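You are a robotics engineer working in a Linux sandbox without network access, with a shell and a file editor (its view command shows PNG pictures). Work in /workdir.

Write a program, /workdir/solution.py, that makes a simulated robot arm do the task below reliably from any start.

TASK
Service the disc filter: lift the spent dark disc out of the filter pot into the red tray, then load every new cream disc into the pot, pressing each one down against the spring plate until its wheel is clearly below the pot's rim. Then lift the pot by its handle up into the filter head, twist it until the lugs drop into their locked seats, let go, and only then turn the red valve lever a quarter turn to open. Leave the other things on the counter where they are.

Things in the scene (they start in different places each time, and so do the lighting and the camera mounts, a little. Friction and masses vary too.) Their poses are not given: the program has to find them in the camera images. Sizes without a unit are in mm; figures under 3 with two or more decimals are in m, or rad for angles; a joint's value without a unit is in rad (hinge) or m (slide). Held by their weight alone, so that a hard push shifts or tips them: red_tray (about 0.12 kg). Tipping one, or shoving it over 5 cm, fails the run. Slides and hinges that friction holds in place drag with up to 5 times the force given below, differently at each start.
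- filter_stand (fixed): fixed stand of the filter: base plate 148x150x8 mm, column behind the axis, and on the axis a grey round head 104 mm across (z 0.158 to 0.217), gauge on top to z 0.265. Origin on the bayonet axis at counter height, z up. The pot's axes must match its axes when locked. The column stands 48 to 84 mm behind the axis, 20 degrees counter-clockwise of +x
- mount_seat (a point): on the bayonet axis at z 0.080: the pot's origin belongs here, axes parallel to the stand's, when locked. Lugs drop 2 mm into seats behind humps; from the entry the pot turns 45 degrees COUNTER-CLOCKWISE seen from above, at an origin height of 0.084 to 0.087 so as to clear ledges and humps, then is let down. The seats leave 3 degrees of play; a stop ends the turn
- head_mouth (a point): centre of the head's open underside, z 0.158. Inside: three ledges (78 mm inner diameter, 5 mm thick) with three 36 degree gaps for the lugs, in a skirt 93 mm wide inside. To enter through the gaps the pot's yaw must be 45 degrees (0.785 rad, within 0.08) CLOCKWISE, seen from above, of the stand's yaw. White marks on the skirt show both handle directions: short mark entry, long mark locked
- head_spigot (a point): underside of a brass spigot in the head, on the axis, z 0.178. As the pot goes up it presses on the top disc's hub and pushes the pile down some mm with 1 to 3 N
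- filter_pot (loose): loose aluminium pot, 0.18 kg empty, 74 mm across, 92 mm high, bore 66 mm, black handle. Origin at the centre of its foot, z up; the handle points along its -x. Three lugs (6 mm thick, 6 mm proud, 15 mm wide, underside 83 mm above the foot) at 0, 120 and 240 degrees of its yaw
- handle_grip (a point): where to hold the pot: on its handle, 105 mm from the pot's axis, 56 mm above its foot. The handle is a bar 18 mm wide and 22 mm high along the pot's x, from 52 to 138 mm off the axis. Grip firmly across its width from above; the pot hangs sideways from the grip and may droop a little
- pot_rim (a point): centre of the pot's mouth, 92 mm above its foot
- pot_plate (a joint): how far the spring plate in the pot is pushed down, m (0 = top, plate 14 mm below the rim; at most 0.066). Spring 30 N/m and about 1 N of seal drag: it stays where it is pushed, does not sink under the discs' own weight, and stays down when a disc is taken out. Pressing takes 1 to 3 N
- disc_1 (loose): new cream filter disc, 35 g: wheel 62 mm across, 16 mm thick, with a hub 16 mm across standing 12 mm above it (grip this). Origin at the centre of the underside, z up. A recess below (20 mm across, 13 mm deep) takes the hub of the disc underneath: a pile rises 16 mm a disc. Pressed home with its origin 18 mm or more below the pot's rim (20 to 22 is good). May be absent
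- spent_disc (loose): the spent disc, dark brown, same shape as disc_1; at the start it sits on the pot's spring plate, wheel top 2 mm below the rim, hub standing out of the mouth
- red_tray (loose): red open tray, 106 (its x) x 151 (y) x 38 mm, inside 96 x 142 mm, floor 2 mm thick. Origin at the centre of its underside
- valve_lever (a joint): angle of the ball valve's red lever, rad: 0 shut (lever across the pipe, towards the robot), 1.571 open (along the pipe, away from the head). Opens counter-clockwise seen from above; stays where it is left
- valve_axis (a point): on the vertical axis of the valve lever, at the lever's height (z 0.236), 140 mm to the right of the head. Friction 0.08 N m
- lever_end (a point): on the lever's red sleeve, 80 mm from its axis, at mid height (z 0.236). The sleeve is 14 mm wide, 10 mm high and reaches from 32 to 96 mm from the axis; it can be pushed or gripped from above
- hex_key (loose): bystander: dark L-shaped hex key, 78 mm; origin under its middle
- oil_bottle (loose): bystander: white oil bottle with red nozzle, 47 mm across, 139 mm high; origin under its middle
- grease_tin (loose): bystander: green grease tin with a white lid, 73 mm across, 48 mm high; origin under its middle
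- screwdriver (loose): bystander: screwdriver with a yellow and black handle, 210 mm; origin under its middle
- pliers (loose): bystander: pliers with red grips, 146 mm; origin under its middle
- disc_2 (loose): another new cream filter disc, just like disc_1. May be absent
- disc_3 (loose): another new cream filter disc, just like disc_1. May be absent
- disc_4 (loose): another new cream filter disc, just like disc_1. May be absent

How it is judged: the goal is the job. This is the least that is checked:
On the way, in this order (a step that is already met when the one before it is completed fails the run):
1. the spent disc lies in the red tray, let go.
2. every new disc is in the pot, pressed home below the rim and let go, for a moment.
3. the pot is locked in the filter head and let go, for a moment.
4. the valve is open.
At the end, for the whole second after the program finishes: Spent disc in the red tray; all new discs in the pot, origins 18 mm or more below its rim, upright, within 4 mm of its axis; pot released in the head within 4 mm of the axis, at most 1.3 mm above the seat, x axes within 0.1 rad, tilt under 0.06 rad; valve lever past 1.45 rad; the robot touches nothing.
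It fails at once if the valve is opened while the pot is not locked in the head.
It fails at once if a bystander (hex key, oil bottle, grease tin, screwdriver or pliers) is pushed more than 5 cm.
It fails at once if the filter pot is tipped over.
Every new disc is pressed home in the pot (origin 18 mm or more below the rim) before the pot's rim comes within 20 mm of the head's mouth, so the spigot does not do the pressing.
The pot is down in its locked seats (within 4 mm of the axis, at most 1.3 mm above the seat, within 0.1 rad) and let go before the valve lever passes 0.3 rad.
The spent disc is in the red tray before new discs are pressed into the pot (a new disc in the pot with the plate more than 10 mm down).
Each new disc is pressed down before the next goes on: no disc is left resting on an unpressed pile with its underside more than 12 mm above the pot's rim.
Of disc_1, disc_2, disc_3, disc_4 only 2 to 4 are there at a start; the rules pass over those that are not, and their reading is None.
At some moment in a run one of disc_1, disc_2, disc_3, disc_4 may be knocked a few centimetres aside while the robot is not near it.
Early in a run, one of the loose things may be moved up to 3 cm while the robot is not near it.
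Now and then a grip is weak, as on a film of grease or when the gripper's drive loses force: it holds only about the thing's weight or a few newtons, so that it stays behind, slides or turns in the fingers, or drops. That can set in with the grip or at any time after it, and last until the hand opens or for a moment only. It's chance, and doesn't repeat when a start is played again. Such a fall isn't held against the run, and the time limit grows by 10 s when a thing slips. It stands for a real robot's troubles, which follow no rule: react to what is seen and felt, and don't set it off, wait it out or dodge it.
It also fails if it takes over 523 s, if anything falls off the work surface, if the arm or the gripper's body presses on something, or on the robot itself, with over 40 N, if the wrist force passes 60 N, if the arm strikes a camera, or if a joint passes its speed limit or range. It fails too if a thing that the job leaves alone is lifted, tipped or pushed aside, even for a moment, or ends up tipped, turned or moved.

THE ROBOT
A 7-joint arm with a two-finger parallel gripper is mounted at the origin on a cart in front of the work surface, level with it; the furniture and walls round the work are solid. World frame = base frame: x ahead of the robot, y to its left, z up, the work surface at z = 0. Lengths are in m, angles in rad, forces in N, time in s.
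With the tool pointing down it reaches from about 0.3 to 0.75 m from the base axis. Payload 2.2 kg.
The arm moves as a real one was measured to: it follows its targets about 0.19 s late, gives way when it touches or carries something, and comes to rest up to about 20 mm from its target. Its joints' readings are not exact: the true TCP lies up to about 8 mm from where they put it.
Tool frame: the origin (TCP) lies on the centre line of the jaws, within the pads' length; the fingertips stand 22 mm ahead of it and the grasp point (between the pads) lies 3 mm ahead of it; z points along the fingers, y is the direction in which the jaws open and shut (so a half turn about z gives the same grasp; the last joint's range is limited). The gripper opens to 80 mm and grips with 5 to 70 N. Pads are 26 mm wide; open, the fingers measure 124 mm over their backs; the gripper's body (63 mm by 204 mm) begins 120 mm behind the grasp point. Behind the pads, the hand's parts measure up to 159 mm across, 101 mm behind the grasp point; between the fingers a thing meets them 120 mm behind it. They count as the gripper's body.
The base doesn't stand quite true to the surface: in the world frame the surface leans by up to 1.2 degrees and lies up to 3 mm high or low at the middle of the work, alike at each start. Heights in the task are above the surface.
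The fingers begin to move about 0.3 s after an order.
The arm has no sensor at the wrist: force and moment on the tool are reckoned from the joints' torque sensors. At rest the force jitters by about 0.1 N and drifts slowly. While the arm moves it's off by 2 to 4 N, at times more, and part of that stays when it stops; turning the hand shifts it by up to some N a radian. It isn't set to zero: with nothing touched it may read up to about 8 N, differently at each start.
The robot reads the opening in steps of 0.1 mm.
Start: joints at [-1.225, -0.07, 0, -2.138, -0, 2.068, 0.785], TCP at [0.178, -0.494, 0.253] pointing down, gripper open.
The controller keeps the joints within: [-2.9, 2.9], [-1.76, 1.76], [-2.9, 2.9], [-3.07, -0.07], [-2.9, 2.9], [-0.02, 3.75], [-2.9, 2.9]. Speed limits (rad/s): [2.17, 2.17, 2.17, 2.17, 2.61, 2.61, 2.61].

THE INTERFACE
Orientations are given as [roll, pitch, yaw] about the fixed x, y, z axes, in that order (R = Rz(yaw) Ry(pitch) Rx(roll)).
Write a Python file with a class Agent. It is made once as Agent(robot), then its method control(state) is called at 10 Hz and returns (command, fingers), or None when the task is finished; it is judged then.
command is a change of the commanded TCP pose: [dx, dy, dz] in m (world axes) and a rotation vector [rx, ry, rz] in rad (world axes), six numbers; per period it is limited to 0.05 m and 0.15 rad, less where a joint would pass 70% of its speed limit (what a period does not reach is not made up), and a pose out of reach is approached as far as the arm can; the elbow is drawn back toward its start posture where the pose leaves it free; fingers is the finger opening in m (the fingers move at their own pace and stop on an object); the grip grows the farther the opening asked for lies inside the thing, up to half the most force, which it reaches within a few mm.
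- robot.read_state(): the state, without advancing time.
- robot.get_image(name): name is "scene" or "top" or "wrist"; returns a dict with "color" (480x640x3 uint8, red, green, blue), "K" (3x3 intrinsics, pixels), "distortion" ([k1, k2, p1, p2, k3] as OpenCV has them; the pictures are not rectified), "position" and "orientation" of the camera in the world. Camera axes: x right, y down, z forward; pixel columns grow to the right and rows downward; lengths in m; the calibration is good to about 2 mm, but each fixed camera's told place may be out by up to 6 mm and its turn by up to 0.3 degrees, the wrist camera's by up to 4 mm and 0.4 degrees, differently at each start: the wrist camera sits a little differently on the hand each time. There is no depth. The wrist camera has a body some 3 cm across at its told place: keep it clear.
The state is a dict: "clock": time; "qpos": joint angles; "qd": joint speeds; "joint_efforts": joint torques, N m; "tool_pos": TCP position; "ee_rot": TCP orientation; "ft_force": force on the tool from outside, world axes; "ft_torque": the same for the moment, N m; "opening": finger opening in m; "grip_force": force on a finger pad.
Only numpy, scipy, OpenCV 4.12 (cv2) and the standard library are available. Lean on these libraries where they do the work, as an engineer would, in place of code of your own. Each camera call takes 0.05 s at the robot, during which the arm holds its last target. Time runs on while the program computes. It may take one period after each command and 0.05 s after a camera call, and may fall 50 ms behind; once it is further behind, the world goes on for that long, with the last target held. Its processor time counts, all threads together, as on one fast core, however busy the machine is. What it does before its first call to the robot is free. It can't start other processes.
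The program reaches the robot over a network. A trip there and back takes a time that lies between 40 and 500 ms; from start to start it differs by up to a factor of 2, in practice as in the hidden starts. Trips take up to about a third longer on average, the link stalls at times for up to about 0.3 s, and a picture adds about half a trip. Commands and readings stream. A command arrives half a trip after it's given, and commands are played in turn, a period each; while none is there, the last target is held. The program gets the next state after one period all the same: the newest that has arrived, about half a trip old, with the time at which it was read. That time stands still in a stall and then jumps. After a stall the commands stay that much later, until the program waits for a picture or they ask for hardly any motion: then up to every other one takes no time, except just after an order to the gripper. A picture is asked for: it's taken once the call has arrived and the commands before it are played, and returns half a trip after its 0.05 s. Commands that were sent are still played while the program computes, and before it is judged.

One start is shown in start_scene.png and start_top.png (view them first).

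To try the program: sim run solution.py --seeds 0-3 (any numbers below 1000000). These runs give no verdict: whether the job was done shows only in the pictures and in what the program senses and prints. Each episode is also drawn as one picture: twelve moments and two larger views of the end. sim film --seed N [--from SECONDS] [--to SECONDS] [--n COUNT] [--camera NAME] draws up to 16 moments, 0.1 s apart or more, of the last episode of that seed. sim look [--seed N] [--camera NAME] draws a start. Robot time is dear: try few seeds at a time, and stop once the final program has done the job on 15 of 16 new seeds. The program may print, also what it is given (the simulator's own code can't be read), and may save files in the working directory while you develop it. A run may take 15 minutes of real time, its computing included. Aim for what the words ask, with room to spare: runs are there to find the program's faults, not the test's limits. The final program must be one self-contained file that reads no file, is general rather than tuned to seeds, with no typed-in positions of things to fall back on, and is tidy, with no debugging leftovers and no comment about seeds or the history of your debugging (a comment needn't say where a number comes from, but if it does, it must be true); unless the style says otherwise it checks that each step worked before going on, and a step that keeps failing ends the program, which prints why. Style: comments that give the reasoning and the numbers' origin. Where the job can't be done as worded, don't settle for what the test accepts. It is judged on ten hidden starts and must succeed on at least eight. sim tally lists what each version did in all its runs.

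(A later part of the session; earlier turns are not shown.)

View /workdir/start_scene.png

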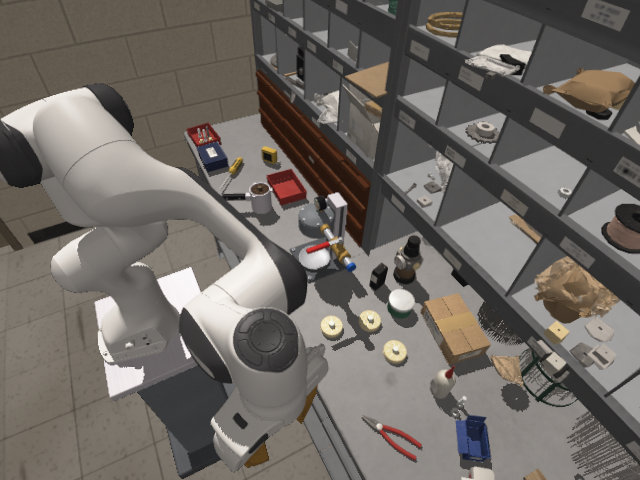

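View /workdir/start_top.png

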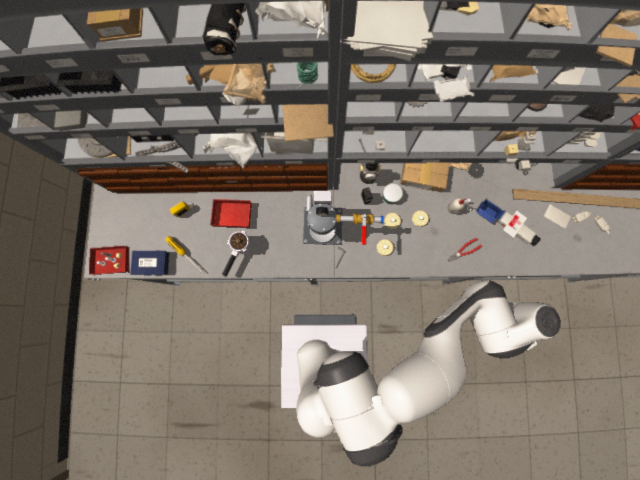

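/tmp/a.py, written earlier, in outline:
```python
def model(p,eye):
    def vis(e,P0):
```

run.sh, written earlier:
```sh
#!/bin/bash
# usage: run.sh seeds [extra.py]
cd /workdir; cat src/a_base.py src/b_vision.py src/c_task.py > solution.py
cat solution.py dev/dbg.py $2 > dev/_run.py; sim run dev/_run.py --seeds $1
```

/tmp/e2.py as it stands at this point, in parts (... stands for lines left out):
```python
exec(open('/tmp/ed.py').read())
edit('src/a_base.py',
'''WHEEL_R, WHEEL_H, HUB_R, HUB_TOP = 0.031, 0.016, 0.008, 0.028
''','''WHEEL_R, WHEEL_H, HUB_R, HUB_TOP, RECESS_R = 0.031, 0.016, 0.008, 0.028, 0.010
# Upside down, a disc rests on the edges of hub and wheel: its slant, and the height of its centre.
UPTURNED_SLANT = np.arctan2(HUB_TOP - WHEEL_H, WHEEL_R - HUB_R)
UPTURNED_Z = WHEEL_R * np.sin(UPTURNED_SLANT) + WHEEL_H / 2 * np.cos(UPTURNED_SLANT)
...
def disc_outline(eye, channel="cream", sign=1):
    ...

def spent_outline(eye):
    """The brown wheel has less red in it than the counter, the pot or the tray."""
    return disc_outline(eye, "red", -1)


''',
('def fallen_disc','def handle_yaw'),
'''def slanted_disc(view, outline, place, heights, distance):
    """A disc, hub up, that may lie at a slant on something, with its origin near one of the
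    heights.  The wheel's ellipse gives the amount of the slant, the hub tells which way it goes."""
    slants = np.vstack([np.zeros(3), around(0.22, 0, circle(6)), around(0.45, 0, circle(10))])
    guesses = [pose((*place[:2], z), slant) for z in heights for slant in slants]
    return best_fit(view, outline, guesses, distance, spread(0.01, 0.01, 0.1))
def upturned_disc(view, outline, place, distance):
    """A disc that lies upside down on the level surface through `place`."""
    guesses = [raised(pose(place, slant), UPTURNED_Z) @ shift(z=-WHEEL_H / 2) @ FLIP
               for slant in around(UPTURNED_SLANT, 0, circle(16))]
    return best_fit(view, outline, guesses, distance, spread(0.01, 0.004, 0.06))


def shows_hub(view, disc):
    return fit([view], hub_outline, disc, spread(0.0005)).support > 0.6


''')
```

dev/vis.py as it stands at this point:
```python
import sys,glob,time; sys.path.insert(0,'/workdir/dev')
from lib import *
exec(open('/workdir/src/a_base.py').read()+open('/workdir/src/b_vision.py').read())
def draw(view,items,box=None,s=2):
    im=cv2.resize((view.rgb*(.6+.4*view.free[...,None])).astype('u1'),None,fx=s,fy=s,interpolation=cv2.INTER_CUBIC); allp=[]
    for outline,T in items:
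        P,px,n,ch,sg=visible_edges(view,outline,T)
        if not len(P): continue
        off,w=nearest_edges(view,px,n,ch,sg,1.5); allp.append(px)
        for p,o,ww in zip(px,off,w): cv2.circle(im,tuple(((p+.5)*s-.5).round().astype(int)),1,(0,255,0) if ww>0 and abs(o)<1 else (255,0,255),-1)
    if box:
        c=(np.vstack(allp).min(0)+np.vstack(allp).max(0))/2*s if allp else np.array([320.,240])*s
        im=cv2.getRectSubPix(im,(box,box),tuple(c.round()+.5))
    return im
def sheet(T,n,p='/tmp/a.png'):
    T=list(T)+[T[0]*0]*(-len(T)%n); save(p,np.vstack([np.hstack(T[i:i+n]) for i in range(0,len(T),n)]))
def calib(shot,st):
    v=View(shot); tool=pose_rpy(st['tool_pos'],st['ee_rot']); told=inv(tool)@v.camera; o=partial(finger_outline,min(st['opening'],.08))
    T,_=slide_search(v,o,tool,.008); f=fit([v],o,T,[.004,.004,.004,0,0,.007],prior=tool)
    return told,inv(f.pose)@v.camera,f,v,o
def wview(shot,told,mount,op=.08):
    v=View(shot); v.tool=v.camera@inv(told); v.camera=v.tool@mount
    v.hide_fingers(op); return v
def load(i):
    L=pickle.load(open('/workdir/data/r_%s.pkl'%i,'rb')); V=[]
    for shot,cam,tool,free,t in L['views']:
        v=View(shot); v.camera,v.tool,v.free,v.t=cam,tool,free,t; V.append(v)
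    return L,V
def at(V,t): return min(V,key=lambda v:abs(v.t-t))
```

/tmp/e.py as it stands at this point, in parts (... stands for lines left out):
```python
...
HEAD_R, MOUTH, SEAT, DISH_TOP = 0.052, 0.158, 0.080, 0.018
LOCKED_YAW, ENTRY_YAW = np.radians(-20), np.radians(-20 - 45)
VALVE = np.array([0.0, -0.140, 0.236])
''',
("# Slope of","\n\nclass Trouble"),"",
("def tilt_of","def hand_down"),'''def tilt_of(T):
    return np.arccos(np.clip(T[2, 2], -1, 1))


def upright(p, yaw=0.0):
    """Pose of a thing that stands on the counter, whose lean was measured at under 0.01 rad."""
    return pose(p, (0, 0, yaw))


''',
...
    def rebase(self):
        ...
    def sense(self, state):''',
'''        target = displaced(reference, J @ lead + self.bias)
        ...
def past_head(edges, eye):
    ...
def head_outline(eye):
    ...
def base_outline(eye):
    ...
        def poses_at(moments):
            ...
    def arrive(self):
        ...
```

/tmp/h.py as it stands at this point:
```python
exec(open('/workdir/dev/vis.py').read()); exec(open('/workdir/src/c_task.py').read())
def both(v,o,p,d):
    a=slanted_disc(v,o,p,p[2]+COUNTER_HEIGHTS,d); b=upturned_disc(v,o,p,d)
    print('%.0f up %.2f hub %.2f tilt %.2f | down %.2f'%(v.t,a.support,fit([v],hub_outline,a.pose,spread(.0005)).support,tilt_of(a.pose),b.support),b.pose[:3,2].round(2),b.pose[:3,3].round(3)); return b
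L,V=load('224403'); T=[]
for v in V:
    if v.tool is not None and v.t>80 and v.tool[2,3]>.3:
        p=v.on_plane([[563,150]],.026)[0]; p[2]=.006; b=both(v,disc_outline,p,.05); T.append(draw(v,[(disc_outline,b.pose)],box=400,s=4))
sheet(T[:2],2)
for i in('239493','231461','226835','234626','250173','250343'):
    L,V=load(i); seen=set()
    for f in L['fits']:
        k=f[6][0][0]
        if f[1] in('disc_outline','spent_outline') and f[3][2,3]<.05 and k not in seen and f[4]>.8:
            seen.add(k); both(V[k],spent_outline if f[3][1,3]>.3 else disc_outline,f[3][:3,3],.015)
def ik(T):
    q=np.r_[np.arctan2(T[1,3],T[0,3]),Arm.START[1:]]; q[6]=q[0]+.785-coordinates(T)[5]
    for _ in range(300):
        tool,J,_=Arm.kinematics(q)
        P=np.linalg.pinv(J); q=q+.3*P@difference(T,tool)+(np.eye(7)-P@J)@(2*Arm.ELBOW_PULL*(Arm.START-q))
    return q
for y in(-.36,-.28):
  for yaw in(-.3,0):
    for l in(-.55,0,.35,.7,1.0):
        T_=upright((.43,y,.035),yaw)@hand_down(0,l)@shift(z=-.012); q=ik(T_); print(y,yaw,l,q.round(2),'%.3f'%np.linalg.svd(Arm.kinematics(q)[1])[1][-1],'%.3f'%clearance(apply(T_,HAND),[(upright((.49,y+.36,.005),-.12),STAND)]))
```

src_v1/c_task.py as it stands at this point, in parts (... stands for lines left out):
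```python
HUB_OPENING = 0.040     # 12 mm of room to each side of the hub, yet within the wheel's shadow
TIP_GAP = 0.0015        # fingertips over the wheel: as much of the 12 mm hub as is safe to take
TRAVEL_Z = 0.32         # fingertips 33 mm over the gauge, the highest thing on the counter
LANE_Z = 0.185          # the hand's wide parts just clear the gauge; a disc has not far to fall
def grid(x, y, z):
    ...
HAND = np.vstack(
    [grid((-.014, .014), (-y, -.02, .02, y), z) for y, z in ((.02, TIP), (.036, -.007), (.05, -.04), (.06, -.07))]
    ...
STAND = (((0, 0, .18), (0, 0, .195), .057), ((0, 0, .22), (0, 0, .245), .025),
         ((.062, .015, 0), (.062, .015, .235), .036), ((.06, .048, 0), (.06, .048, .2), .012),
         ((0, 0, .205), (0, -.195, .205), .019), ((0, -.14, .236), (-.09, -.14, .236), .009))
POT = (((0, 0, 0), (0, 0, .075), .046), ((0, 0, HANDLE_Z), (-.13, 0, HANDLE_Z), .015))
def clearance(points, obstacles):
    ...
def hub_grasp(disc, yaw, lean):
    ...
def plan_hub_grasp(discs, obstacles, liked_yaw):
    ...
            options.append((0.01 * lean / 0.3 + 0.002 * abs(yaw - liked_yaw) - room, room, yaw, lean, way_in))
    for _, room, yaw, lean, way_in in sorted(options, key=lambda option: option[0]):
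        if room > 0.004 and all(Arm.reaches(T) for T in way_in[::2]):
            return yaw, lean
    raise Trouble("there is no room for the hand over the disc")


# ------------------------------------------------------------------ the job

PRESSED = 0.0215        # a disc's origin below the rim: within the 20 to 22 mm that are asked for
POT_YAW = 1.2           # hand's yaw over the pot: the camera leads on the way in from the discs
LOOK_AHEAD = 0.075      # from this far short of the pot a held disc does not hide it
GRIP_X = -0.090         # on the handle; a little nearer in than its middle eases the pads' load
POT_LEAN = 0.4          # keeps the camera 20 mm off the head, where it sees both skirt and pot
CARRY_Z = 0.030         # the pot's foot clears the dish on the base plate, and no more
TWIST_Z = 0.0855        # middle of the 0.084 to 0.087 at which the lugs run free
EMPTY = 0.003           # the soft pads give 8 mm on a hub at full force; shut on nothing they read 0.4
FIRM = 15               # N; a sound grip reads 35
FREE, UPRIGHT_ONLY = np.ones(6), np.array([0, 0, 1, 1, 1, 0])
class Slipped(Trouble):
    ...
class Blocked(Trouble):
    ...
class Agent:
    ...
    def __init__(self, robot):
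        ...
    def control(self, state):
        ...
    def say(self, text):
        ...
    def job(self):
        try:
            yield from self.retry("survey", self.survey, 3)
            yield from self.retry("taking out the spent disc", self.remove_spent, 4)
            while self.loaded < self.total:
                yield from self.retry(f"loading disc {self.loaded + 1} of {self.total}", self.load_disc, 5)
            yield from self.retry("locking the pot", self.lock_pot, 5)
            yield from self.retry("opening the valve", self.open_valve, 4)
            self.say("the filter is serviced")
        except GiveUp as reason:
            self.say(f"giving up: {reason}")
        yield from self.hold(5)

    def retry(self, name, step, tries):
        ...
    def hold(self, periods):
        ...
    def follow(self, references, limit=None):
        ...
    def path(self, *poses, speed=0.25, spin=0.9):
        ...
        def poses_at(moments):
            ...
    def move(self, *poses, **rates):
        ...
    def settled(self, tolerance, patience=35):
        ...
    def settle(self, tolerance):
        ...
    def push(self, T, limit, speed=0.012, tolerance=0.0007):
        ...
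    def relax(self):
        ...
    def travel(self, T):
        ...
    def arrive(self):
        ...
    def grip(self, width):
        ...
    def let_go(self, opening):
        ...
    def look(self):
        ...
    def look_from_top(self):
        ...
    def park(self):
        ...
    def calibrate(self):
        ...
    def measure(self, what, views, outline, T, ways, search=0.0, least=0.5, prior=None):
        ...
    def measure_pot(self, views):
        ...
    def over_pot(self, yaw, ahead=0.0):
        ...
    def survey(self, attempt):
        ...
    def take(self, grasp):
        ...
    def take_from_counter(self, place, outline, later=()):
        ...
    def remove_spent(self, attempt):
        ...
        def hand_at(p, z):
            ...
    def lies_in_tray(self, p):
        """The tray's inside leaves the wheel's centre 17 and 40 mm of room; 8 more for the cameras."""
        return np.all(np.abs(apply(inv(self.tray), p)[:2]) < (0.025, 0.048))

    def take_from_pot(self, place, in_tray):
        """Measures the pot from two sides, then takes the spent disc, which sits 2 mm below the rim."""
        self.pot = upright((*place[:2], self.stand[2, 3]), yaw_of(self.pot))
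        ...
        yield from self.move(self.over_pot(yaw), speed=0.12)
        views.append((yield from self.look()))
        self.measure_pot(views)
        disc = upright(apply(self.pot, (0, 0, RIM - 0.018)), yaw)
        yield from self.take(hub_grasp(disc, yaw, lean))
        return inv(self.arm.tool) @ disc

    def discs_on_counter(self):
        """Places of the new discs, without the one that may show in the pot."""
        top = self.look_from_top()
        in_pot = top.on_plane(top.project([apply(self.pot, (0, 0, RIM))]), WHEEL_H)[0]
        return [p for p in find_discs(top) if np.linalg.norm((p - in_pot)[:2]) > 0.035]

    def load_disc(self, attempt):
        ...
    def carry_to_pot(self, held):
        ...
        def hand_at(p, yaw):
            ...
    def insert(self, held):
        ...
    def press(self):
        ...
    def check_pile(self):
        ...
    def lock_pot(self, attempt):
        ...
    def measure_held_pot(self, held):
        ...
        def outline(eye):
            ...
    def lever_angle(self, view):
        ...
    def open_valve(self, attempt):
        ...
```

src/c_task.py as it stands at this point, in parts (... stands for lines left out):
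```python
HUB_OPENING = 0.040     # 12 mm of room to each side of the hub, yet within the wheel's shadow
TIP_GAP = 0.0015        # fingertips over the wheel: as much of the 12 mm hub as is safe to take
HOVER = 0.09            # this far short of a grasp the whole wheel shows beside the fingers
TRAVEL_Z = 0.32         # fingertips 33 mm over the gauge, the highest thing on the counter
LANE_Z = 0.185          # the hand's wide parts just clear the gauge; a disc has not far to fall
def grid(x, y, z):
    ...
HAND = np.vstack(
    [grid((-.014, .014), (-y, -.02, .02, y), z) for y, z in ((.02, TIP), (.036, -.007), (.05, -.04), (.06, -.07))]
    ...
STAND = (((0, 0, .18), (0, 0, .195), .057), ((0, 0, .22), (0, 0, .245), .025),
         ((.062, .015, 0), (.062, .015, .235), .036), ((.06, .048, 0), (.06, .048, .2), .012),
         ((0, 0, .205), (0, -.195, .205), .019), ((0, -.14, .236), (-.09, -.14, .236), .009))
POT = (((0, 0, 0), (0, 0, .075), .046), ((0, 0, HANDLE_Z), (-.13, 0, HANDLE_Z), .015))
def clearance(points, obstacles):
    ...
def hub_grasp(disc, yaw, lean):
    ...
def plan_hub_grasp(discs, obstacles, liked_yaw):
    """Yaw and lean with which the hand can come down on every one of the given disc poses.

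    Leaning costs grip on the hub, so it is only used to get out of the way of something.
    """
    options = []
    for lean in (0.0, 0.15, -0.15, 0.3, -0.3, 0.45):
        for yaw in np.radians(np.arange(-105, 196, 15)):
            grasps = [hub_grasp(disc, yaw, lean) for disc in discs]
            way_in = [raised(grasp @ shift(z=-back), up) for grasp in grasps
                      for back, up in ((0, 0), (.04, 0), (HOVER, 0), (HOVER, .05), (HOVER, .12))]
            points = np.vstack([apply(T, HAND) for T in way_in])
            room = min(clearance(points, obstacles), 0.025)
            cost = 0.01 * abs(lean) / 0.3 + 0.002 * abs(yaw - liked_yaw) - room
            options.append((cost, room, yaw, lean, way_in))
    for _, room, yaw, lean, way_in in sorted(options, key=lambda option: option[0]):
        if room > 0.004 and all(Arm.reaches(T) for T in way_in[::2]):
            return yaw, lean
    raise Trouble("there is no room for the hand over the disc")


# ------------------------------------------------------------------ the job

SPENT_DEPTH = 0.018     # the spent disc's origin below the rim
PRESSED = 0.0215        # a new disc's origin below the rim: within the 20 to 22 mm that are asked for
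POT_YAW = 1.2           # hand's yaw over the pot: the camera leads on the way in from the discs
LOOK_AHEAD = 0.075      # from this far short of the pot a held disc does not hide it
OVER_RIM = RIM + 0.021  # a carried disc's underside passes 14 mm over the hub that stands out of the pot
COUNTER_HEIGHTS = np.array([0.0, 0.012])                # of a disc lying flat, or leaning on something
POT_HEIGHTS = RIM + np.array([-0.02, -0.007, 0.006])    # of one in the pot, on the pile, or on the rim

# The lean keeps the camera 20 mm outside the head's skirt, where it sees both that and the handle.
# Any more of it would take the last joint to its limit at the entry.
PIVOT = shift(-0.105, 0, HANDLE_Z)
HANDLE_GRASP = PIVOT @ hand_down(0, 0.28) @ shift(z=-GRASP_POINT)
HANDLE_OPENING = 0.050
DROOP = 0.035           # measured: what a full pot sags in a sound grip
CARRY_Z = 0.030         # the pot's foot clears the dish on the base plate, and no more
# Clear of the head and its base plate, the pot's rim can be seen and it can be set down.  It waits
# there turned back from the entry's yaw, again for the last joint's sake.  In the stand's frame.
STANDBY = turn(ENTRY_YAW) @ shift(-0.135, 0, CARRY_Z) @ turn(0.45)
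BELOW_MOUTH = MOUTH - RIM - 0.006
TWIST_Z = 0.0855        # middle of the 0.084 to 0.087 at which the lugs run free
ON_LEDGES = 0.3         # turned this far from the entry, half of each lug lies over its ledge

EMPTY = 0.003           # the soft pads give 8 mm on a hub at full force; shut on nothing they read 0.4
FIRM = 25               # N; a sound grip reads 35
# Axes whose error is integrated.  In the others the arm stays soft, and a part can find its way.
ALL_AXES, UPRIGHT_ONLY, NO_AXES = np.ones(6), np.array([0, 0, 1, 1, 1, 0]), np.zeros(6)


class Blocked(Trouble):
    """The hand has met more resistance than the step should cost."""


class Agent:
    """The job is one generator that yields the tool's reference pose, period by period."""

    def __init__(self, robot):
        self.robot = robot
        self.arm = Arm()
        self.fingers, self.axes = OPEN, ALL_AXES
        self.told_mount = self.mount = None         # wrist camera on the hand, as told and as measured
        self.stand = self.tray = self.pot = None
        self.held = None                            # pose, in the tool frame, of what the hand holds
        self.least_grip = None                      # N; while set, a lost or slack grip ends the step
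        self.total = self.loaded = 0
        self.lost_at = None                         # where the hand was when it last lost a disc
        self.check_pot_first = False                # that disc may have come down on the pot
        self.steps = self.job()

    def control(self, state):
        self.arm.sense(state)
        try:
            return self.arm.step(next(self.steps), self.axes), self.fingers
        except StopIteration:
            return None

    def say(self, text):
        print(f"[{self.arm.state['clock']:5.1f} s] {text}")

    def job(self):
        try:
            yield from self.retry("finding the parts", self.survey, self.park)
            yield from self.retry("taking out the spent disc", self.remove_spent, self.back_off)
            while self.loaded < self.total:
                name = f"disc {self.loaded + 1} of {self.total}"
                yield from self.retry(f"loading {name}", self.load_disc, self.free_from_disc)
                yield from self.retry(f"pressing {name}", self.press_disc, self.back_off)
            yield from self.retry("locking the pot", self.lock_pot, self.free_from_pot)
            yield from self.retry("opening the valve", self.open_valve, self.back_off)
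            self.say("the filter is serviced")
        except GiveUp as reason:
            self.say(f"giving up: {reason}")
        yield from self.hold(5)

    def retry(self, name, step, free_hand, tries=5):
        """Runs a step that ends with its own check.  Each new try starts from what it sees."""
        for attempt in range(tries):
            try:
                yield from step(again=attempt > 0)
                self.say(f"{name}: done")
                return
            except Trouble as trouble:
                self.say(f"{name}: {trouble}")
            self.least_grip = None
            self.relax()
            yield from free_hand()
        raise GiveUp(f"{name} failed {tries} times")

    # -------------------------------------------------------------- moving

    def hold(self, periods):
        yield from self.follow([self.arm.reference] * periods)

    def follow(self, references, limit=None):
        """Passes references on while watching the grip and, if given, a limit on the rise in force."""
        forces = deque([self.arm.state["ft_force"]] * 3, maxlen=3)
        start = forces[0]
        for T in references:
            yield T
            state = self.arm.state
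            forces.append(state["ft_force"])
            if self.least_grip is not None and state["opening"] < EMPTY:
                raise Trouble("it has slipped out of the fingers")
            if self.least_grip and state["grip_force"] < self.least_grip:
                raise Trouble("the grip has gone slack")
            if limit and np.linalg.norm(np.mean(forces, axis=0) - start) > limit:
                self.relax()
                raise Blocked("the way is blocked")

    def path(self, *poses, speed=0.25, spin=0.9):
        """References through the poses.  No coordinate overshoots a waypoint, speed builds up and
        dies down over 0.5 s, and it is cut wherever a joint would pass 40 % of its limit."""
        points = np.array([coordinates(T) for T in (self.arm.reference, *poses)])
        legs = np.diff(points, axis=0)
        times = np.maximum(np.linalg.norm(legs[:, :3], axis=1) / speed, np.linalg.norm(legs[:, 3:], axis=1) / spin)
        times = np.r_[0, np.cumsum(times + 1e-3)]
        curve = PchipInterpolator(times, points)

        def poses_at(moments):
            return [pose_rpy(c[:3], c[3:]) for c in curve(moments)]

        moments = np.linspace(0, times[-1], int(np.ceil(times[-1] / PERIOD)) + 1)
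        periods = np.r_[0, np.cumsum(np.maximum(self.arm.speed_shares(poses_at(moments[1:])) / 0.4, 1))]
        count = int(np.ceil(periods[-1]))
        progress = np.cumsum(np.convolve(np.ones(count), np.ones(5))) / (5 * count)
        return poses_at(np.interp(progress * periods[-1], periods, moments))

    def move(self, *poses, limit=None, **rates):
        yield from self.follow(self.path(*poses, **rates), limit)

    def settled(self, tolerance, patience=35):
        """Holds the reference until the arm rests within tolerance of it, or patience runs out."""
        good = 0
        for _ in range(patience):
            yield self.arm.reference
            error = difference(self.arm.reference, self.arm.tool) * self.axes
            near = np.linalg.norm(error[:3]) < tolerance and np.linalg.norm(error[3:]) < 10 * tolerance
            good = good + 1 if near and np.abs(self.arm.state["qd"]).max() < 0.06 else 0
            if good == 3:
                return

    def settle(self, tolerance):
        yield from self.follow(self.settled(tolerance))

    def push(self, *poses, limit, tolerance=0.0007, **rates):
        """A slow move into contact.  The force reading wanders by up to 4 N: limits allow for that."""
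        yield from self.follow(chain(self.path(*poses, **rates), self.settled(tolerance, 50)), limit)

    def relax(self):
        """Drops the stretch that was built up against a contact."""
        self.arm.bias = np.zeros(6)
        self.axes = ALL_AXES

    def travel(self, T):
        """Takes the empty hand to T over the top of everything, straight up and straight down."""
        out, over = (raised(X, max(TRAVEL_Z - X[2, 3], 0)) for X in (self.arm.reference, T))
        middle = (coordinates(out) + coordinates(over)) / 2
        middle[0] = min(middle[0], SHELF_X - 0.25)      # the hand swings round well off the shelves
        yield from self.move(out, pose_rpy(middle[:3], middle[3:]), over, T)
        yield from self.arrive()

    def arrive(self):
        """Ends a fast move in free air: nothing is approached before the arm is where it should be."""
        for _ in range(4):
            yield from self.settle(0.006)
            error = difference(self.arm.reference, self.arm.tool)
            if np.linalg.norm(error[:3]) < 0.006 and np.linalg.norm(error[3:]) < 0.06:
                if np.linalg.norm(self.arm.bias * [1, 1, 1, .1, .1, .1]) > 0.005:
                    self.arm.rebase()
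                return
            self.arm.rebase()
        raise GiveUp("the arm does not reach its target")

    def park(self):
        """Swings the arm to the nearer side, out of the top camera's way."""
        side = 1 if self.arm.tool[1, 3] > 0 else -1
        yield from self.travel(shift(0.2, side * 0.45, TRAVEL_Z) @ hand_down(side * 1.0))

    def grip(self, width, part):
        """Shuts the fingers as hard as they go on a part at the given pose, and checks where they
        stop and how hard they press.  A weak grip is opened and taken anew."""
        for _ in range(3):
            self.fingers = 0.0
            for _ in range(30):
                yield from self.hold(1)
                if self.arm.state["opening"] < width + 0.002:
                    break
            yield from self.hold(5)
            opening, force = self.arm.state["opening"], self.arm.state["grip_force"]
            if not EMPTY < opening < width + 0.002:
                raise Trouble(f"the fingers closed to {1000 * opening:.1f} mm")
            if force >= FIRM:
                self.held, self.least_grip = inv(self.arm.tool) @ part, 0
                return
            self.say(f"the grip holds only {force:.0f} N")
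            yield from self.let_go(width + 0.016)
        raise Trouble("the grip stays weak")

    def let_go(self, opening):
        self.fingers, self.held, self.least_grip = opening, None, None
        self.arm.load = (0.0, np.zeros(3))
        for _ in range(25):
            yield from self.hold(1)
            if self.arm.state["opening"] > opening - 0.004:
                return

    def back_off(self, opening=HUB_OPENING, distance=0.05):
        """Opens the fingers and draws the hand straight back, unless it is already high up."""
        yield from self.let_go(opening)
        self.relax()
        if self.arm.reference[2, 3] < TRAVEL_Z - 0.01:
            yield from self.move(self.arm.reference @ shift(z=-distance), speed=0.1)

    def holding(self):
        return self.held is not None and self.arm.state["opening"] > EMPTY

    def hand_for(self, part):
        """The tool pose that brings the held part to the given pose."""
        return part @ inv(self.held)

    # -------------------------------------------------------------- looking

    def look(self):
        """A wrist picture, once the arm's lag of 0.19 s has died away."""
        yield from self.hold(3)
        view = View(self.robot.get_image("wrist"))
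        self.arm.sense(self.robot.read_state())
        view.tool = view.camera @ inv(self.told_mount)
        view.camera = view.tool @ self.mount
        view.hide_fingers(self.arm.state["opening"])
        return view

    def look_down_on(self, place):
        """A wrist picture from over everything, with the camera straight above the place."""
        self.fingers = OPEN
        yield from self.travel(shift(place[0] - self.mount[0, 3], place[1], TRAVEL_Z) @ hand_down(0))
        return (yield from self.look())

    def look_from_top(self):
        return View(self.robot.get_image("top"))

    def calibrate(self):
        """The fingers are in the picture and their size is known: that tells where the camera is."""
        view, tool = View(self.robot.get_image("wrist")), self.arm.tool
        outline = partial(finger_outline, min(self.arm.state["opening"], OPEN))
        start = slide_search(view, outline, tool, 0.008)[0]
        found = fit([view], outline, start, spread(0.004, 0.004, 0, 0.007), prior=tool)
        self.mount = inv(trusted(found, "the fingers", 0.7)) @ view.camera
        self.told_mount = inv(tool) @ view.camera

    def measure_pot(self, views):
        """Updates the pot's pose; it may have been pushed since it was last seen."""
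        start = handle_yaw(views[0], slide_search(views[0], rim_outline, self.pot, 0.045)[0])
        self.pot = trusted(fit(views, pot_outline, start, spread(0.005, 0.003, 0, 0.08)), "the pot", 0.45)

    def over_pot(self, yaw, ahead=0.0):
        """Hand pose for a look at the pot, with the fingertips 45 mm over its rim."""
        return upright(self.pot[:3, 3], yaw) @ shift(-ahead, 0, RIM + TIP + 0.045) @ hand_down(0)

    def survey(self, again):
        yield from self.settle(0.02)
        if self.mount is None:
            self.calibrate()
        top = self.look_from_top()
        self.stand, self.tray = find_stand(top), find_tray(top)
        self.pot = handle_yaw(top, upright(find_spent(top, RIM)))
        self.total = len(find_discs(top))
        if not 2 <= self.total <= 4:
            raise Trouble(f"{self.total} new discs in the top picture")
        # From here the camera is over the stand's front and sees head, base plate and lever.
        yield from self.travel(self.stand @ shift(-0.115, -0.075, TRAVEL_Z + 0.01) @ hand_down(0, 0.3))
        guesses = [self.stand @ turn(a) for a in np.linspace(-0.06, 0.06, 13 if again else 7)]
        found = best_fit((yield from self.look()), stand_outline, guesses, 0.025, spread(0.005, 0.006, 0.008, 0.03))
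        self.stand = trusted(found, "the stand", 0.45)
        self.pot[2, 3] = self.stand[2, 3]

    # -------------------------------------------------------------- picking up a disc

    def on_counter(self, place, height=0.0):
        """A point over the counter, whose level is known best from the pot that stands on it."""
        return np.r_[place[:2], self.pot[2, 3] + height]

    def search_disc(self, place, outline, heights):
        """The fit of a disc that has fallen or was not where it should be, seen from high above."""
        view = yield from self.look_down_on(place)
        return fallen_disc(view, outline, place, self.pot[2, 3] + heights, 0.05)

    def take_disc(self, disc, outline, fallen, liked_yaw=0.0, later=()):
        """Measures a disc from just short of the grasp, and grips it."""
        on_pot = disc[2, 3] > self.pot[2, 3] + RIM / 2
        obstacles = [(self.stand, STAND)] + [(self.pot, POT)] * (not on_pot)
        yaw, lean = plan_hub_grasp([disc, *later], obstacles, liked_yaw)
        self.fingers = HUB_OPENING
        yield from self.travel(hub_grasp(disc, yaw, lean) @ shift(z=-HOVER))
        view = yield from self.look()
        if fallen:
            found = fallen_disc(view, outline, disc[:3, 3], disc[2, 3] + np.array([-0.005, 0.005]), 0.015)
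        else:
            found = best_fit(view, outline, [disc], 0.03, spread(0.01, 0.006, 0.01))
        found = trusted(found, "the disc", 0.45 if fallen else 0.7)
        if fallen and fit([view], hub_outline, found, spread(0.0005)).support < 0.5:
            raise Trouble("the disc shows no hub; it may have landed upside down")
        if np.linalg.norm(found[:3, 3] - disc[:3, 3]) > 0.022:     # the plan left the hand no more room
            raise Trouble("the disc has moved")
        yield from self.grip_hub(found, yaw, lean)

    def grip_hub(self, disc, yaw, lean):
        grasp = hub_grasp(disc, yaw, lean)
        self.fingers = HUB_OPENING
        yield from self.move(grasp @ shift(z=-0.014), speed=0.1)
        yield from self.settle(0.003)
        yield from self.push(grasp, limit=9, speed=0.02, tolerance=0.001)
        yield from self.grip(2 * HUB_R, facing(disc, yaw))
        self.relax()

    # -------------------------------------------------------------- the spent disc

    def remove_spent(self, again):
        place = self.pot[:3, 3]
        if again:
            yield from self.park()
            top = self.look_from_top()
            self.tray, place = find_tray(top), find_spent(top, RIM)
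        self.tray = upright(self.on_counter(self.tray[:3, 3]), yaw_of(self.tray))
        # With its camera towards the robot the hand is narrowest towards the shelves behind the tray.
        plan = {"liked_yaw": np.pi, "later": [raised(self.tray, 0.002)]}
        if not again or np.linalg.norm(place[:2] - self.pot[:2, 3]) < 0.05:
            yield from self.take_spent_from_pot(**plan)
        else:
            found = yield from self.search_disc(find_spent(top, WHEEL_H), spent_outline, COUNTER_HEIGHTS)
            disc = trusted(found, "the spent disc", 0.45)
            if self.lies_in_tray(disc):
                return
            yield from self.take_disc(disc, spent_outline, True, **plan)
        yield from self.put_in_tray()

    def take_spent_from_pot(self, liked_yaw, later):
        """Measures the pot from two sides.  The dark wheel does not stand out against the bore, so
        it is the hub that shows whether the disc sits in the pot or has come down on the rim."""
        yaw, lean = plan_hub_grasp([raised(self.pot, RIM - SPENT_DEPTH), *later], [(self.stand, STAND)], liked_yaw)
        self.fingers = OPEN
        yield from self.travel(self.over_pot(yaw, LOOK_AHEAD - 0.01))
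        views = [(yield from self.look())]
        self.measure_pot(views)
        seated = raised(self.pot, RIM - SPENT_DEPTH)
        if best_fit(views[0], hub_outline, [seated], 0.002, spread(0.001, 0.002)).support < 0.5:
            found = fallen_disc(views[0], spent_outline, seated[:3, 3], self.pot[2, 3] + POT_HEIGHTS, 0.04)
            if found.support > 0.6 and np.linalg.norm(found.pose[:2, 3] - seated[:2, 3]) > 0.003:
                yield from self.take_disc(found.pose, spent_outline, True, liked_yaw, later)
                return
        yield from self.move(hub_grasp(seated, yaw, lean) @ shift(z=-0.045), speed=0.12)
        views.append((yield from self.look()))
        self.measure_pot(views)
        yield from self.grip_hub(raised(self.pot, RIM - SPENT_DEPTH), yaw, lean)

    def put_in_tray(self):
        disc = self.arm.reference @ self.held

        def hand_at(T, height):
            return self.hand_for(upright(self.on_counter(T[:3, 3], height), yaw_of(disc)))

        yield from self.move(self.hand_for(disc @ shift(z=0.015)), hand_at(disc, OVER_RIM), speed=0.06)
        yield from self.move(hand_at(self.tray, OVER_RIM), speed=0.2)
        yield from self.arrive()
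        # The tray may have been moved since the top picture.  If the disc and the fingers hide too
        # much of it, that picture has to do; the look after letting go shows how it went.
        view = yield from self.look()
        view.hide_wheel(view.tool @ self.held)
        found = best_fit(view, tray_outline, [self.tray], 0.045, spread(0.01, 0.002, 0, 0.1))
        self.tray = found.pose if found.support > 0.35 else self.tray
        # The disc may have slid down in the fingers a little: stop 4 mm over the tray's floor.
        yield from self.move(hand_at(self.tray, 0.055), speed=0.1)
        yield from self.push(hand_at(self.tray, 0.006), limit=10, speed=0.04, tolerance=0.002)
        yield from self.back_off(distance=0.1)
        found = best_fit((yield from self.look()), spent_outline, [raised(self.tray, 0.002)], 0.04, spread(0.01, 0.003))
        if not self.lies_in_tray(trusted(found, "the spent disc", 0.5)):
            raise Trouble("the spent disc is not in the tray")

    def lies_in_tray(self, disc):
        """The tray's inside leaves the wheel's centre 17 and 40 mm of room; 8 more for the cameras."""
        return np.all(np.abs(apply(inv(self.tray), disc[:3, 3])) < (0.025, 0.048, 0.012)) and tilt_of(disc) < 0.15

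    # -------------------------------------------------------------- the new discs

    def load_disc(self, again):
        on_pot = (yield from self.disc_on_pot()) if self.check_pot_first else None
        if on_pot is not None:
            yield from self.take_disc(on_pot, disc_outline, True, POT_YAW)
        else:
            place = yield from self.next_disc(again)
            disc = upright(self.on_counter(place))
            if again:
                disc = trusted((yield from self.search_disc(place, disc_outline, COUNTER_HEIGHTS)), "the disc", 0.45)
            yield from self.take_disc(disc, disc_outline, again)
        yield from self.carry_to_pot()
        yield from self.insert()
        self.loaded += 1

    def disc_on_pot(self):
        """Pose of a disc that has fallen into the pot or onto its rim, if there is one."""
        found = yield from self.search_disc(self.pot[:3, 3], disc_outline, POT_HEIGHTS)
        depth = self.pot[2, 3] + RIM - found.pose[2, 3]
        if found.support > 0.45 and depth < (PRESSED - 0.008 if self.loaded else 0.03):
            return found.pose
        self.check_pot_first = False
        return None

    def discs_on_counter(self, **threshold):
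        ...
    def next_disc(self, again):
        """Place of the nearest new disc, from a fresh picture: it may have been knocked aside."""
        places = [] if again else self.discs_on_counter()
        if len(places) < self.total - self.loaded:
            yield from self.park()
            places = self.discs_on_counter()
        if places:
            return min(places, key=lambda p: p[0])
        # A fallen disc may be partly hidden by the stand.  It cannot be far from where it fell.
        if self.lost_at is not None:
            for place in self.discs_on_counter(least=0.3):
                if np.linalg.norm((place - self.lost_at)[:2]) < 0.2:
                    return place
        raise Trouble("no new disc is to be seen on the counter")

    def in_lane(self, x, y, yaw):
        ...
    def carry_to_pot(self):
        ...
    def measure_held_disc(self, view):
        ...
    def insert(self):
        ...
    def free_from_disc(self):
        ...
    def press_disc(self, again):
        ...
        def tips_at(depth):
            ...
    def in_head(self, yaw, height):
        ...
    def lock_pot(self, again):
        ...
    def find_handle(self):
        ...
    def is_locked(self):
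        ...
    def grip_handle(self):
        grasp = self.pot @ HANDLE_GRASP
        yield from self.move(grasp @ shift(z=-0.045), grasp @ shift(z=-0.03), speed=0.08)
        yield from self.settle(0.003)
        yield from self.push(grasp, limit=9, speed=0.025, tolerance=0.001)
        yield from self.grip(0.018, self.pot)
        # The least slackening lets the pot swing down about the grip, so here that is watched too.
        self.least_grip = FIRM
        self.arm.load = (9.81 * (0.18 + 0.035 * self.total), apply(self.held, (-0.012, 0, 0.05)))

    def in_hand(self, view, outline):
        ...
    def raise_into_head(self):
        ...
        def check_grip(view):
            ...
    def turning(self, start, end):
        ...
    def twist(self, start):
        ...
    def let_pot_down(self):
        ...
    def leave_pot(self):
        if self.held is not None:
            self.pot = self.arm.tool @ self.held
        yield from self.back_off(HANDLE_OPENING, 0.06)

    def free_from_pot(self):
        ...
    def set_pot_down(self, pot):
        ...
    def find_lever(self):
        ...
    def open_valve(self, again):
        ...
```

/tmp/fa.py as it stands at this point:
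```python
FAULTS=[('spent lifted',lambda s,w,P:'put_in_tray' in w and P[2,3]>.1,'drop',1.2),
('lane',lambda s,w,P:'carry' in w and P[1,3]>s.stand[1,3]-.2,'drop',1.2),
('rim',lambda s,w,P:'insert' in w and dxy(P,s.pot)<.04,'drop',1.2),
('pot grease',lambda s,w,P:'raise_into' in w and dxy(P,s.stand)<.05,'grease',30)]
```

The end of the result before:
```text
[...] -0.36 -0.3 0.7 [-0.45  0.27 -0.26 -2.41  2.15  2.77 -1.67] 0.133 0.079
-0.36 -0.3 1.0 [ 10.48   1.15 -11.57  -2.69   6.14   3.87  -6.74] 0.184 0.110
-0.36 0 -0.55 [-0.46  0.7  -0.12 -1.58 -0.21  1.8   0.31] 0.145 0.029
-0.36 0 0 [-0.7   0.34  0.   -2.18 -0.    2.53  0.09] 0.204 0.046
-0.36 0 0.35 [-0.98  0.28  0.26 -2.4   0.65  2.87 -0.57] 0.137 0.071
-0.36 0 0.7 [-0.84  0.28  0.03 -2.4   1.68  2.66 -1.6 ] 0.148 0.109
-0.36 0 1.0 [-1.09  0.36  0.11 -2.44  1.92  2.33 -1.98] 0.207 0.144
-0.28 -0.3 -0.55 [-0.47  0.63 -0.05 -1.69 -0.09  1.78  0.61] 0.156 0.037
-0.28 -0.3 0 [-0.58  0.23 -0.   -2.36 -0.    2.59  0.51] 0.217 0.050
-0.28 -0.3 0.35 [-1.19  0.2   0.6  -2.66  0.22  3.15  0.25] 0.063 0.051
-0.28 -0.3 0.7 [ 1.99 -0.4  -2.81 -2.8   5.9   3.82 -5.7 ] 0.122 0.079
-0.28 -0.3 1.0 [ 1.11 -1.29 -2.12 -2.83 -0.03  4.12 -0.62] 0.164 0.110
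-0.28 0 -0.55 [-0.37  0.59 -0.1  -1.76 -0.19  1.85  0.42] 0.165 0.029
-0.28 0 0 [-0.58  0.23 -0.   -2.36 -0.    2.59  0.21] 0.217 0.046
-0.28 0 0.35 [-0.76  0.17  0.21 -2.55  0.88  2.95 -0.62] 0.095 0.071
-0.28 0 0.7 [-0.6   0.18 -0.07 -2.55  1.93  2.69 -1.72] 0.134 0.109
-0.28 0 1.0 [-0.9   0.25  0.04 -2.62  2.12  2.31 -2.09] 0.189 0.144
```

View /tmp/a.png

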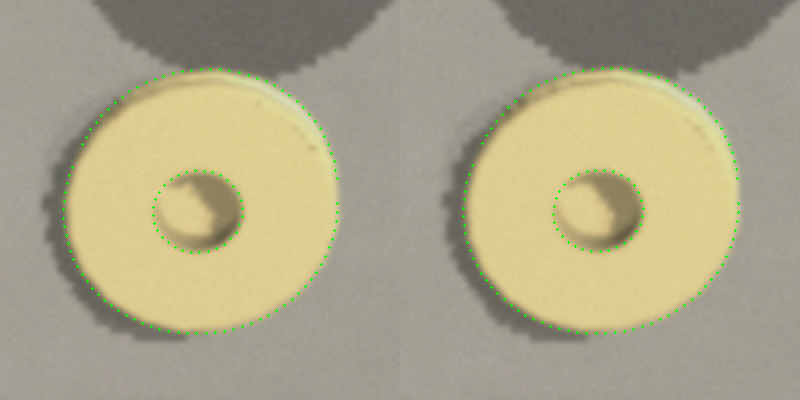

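```bash
cd /workdir && cat > /tmp/e2.py <<'E'
exec(open('/tmp/ed.py').read())
edit('src/a_base.py','''def upright(p''','''def upside_down(T):
    return T[2, 2] < 0


def upright(p''')
edit('src/b_vision.py',('def shows_hub','def handle_yaw'),
'''def fallen_disc(view, outline, place, distance):
    """A disc that has fallen on the level surface through `place`, with either side up."""
    return max(slanted_disc(view, outline, place, place[2] + np.array([0, 0.012]), distance),
               upturned_disc(view, outline, place, distance), key=lambda found: found.support)


''')
edit('src/c_task.py',
'''# ------------------------------------------------------------------ the job
''','''def under_wheel(disc):
    """Upright frame under an upturned disc, where the counter would be, with x to its raised edge."""
    centre = apply(disc, (0, 0, WHEEL_H / 2))
    return upright(centre - (0, 0, UPTURNED_Z), np.arctan2(disc[1, 2], disc[0, 2]))


def wheel_grasp(yaw, lean):
    """Tool pose in that frame, across the wheel, with the fingertips 10 mm past its centre."""
    return shift(z=UPTURNED_Z) @ hand_down(yaw, lean) @ shift(z=0.010 - TIP)


def plan_wheel_grasp(wheel, obstacles):
    """Only across the wheel's level diameter do both fingertips stay off the counter."""
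    options = []
    for grasp in (wheel_grasp(yaw, lean) for lean in (0.0, 0.3, -0.3) for yaw in (0.0, np.pi)):
        way_in = [wheel @ grasp @ shift(z=-back) for back in (0, .04, HOVER, .15)]
        points = np.vstack([apply(T @ shift(y=side * (OPEN - HUB_OPENING) / 2), HAND) for T in way_in for side in (1, -1)])
        if all(Arm.reaches(T) for T in way_in[::2]):
            options.append((min(clearance(points, obstacles), 0.015), grasp))
    room, grasp = max(options, key=lambda option: option[0], default=(0, None))
    if room < 0.002:
        raise Trouble("there is no room for the hand over the upturned disc")
    return grasp


# ------------------------------------------------------------------ the job
''',
'''COUNTER_HEIGHTS = np.array([0.0, 0.012])                # of a disc lying flat, or leaning on something
POT_HEIGHTS = RIM + np.array([-0.02, -0.007, 0.006])    # of one in the pot, on the pile, or on the rim
''','''POT_HEIGHTS = RIM + np.array([-0.02, -0.007, 0.006])    # of a disc in the pot, on the pile, on the rim
''',
'''        self.total = self.loaded = 0
''','''        self.places = []                            # of the new discs at the start
        self.loaded = 0
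''',
'self.total = len(find_discs(top))','self.places = find_discs(top)',
'self.total','len(self.places)',
('    def back_off','    def holding'),
'''    def back_off(self, distance=0.05):
        """Opens the fingers if they are shut, and draws the hand straight back unless it is high up."""
        if not self.fingers:
            yield from self.let_go(np.clip(self.arm.state["opening"] + 0.024, HUB_OPENING, OPEN))
        self.relax()
        if self.arm.reference[2, 3] < TRAVEL_Z - 0.01:
            yield from self.move(self.arm.reference @ shift(z=-distance), speed=0.1)

''',
('    def search_disc','    # -------------------------------------------------------------- the spent'),
'''    def search_counter(self, place, outline):
        """Pose of a disc that has fallen or been knocked, seen from high above."""
        view = yield from self.look_down_on(place)
        return trusted(fallen_disc(view, outline, self.on_counter(place), 0.05), "the disc", 0.5)

    def obstacles(self, disc):
        on_pot = disc[2, 3] > self.pot[2, 3] + RIM / 2
        return [(self.stand, STAND)] + [(self.pot, POT)] * (not on_pot)

    def take_disc(self, disc, outline, slanted, liked_yaw=0.0, later=()):
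        """Measures a disc from just short of the grasp, and grips it by the hub."""
        yaw, lean = plan_hub_grasp([disc, *later], self.obstacles(disc), liked_yaw)
        self.fingers = HUB_OPENING
        yield from self.travel(hub_grasp(disc, yaw, lean) @ shift(z=-HOVER))
        view = yield from self.look()
        if slanted:
            found = slanted_disc(view, outline, disc[:3, 3], disc[2, 3] + np.array([-0.005, 0.005]), 0.015)
        else:
            found = best_fit(view, outline, [disc], 0.03, spread(0.01, 0.006, 0.01))
        found = trusted(found, "the disc", 0.5 if slanted else 0.75)
        if np.linalg.norm(found[:3, 3] - disc[:3, 3]) > 0.022:     # the plan left the hand no more room
            raise Trouble("the disc has moved")
        yield from self.close_in(hub_grasp(found, yaw, lean), 2 * HUB_R, facing(found, yaw))

    def take_upturned(self, disc, outline):
        """Grips an upturned disc by its wheel.  What is held is the frame under it."""
        wheel = under_wheel(disc)
        grasp = wheel @ plan_wheel_grasp(wheel, self.obstacles(disc))
        self.fingers = OPEN
        yield from self.travel(grasp @ shift(z=-HOVER))
        found = upturned_disc((yield from self.look()), outline, wheel[:3, 3], 0.012)
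        found = under_wheel(trusted(found, "the upturned disc", 0.6))
        yield from self.close_in(shift(*(found - wheel)[:3, 3]) @ grasp, 2 * WHEEL_R, found, 0.035)

    def close_in(self, grasp, width, part, slow=0.014):
        """Comes down on a part, feeling its way over the last stretch, and grips it."""
        yield from self.move(grasp @ shift(z=-slow), speed=0.1)
        yield from self.settle(0.003)
        yield from self.push(grasp, limit=9, speed=0.02, tolerance=0.001)
        yield from self.grip(width, part)

    def turn_over(self):
        """Rights the upturned disc that is in the hand, and returns the place where that was done.

        It has to pass the vertical by 0.28 rad to fall on its underside, which takes a turn of
        1.37 rad; it gets 1.55.  So it is laid down, and gripped anew with the hand leaning the
        other way.  That needs the room that the other new discs have left in front of the valve.
        """
        place = self.on_counter((FRONT_X + 0.105, self.stand[1, 3] - 0.35))
        spot = upright(place, 0.3)      # at this yaw the wrist passes well clear of its singularity
        rises_ahead = self.held[0, 0] > 0
        yield from self.move(self.arm.reference @ shift(z=-0.05), speed=0.08)
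        laid = raised(spot, 0.003) @ turn(0 if rises_ahead else np.pi)
        yield from self.travel(self.hand_for(raised(laid, 0.04)))
        with suppress(Blocked):
            yield from self.push(self.hand_for(laid), limit=8, speed=0.02, tolerance=0.002)
        yield from self.back_off(0.04)

        def leaning(height, first, last):
            return [raised(spot, height) @ wheel_grasp(0, lean) for lean in np.linspace(first, last, 5)]

        first, last = (-0.55, 1.0) if rises_ahead else (1.0, -0.55)
        yield from self.move(*leaning(0.045, 0, first), spin=0.5)
        yield from self.arrive()
        yield from self.close_in(spot @ wheel_grasp(0, first), 2 * WHEEL_R, spot, 0.03)
        yield from self.move(*leaning(0.03, first, last), speed=0.05, spin=0.4)
        yield from self.arrive()
        with suppress(Blocked):     # on its edge, the wheel's centre stands 11 mm higher than before
            yield from self.push(leaning(0.014, first, last)[-1], limit=8, speed=0.02, tolerance=0.002)
        yield from self.back_off()
        yield from self.move(*leaning(0.1, last, 0), spin=0.5)
        yield from self.arrive()
        return place

''',
'''            found = yield from self.search_disc(find_spent(top, WHEEL_H), spent_outline, COUNTER_HEIGHTS)
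            disc = trusted(found, "the spent disc", 0.45)
            if self.lies_in_tray(disc):
                return
            yield from self.take_disc(disc, spent_outline, True, **plan)
''','''            disc = yield from self.search_counter(find_spent(top, WHEEL_H), spent_outline)
            if self.lies_in_tray(disc):
                return
            if upside_down(disc):
                yield from self.take_upturned(disc, spent_outline)
            else:
                yield from self.take_disc(disc, spent_outline, True, **plan)
''',
'found = fallen_disc(views[0], spent_outline, seated','found = slanted_disc(views[0], spent_outline, seated',
'''        yield from self.grip_hub(raised(self.pot, RIM - SPENT_DEPTH), yaw, lean)
''','''        seated = upright(apply(self.pot, (0, 0, RIM - SPENT_DEPTH)), yaw)
        self.fingers = HUB_OPENING
        yield from self.close_in(hub_grasp(seated, yaw, lean), 2 * HUB_R, seated)
''',
('        def hand_at(T, height)','        # The tray may have been moved'),
'''        def hand_at(T, height, yaw):
            return self.hand_for(upright(self.on_counter(T[:3, 3], height), yaw))

        yaw = yaw_of(disc)
        yield from self.move(self.hand_for(disc @ shift(z=0.015)), hand_at(disc, OVER_RIM, yaw), speed=0.06)
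        if self.arm.state["opening"] > WHEEL_R:
            # Round a wheel, the fingers can only open along the tray's length.
            yaw += np.pi + yaw_of(self.tray) - yaw_of(self.arm.reference)
            yield from self.travel(hand_at(self.tray, OVER_RIM, yaw))
        else:
            yield from self.move(hand_at(self.tray, OVER_RIM, yaw), speed=0.2)
            yield from self.arrive()
''',
'hand_at(self.tray, 0.055)','hand_at(self.tray, 0.055, yaw)','hand_at(self.tray, 0.006)','hand_at(self.tray, 0.006, yaw)',
'''        yield from self.back_off(distance=0.1)
        found = best_fit((yield from self.look()), spent_outline, [raised(self.tray, 0.002)], 0.04, spread(0.01, 0.003))
''','''        yield from self.back_off(0.1)
        found = fallen_disc((yield from self.look()), spent_outline, self.tray[:3, 3] + (0, 0, 0.002), 0.02)
''',
('        """The tray\'s inside leaves','    # -------------------------------------------------------------- the new'),
'''        """The tray's inside leaves the wheel's centre 17 and 40 mm of room; 8 more for the cameras.
        One that leans on a wall, or lies on top of it, has its centre higher up."""
        x, y, z = apply(inv(self.tray) @ disc, (0, 0, WHEEL_H / 2))
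        return abs(x) < 0.025 and abs(y) < 0.048 and z < (UPTURNED_Z if upside_down(disc) else WHEEL_H / 2) + 0.012

''',
('            place = yield from self.next_disc','        yield from self.carry_to_pot()'),
'''            place = yield from self.next_disc(again)
            disc, disturbed = upright(self.on_counter(place)), again or self.has_moved(place)
            if disturbed:
                disc = yield from self.search_counter(place, disc_outline)
            if upside_down(disc):
                self.say("the disc lies upside down")
                yield from self.take_upturned(disc, disc_outline)
                disc = yield from self.search_counter((yield from self.turn_over()), disc_outline)
                if upside_down(disc):
                    raise Trouble("the disc has fallen back upside down")
            yield from self.take_disc(disc, disc_outline, disturbed)
''',
('        found = yield from self.search_disc(self.pot','    def discs_on_counter'),
'''        view = yield from self.look_down_on(self.pot[:3, 3])
        found = slanted_disc(view, disc_outline, self.pot[:3, 3], self.pot[2, 3] + POT_HEIGHTS, 0.04)
        # The empty pot's bright plate can pass for a wheel, but it has no hub.
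        is_disc = found.support > 0.5 and fit([view], hub_outline, found.pose, spread(0.0005)).support > 0.5
        depth = self.pot[2, 3] + RIM - found.pose[2, 3]
        if is_disc and (depth < PRESSED - 0.008 or not self.loaded):
            return found.pose
        self.check_pot_first = False
        return None

    def has_moved(self, place):
        return min(np.linalg.norm((place - first)[:2]) for first in self.places) > 0.012

''',
'''        """Place of the nearest new disc, from a fresh picture: it may have been knocked aside."""''',
'''        """Place of the next new disc, from a fresh picture: it may have been knocked aside.  Those
        nearest the lane go first, so that none is carried over another.  One that has fallen
        goes last, when there is room to turn it over."""''',
'''            return min(places, key=lambda p: p[0])
''','''            lane = apply(self.stand, (-0.13, -0.21, 0))
            return min(places, key=lambda p: 1 + p[1] if self.has_moved(p) else np.linalg.norm(p - lane))
''',
('        grasp = self.pot @ HANDLE_GRASP\n','        # The least slackening'),
'''        yield from self.close_in(self.pot @ HANDLE_GRASP, 0.018, self.pot, 0.032)
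''',
'''        yield from self.back_off(HANDLE_OPENING, 0.06)
''','''        yield from self.let_go(HANDLE_OPENING)
        yield from self.back_off(0.06)
''',
)
E
python3 /tmp/e2.py
cat > /tmp/h.py <<'E'
exec(open('/workdir/dev/vis.py').read()); exec(open('/workdir/src/c_task.py').read())
def ik(T):
    q=np.r_[np.arctan2(T[1,3],T[0,3]),Arm.START[1:]]; q[6]=q[0]+.785-coordinates(T)[5]
    for _ in range(300):
        tool,J,_=Arm.kinematics(q)
        P=np.linalg.pinv(J); q=q+.3*P@difference(T,tool)+(np.eye(7)-P@J)@(2*Arm.ELBOW_PULL*(Arm.START-q))
    return q
for y in(-.35,-.26):
    for l in(-.55,0,.35,.7,1.0):
        T_=upright((.43,y,.005),.3)@wheel_grasp(0,l); q=ik(T_); print(y,l,q.round(2),'%.3f'%np.linalg.svd(Arm.kinematics(q)[1])[1][-1],'%.3f'%clearance(apply(T_,HAND),[(upright((.49,y+.35,.005),-.12),STAND)]),apply(T_,HAND)[:,2].min().round(3))
d=raised(pose((0,0,0),(0,-.48,0)),UPTURNED_Z)@shift(z=-.008)@FLIP
print(under_wheel(d).round(3), apply(d,[(.031,0,0),(-.031,0,.016),(0,0,.028)]).round(4))
E
python3 /tmp/h.py
cat > /tmp/fa.py <<'E'
FAULTS=[('spent between',lambda s,w,P:'put_in_tray' in w and dxy(P,s.pot)>.02,'drop',1.2),
('lane',lambda s,w,P:'carry' in w and P[1,3]>s.stand[1,3]-.2,'drop',1.2),
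('rim',lambda s,w,P:'insert' in w and dxy(P,s.pot)<.035,'drop',1.2),
('pot grease',lambda s,w,P:'raise_into' in w and dxy(P,s.stand)<.05,'grease',30)]
E
cat dev/inject.py /tmp/fa.py > /tmp/xa.py; dev/run.sh 9 /tmp/xa.py 2>&1
```

```text
-0.35 -0.55 [-0.36  0.63 -0.17 -1.76 -0.32  1.97  0.16] 0.164 0.018 0.011
-0.35 0 [-0.68  0.35  0.   -2.21  0.    2.55 -0.2 ] 0.206 0.043 0.016
-0.35 0.35 [-0.97  0.31  0.22 -2.34  0.65  2.74 -0.87] 0.169 0.095 0.012
-0.35 0.7 [-1.07  0.35  0.19 -2.33  1.3   2.54 -1.58] 0.183 0.139 0.01
-0.35 1.0 [-1.3   0.47  0.26 -2.31  1.47  2.28 -1.89] 0.215 0.178 0.009
-0.26 -0.55 [-0.25  0.53 -0.13 -1.91 -0.29  1.98  0.29] 0.180 0.018 0.011
-0.26 0 [-0.54  0.23  0.   -2.39  0.    2.62 -0.06] 0.219 0.043 0.016
-0.26 0.35 [-0.74  0.19  0.17 -2.52  0.87  2.83 -0.91] 0.125 0.095 0.012
-0.26 0.7 [-0.79  0.22  0.06 -2.52  1.57  2.57 -1.7 ] 0.156 0.139 0.01
-0.26 1.0 [-1.08  0.34  0.15 -2.52  1.7   2.26 -2.03] 0.206 0.178 0.009
[[ 1.  0.  0.  0.]
 [-0.  1. -0. -0.]
 [-0.  0.  1.  0.]
 [ 0.  0.  0.  1.]] [[ 0.0238  0.      0.0428]
 [-0.0238 -0.      0.    ]
 [ 0.0092 -0.      0.0037]]
seed 9: ran (53.13 s, 2.41 s of it while the program computed)
  peaks (forces smoothed over 0.04 s; joint_speed as a share of its limit): {'wrist_N': 1.97, 'joint_speed': 0.4}
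  printed:
    [  8.2 s] finding the parts: done
    [ 23.6 s] >>> inject spent between
    [ 26.8 s] taking out the spent disc: it has slipped out of the fingers
    [ 33.6 s] taking out the spent disc: no spent disc in the top picture
    [ 40.7 s] taking out the spent disc: there is no room for the hand over the upturned disc
    [ 44.6 s] taking out the spent disc: no spent disc in the top picture
    [ 50.4 s] taking out the spent disc: there is no room for the hand over the upturned disc
    [ 50.4 s] giving up: taking out the spent disc failed 5 times
    r_224403
seed 9 drawn, picture: /workdir/pics/film_35_9.png
1 run
```

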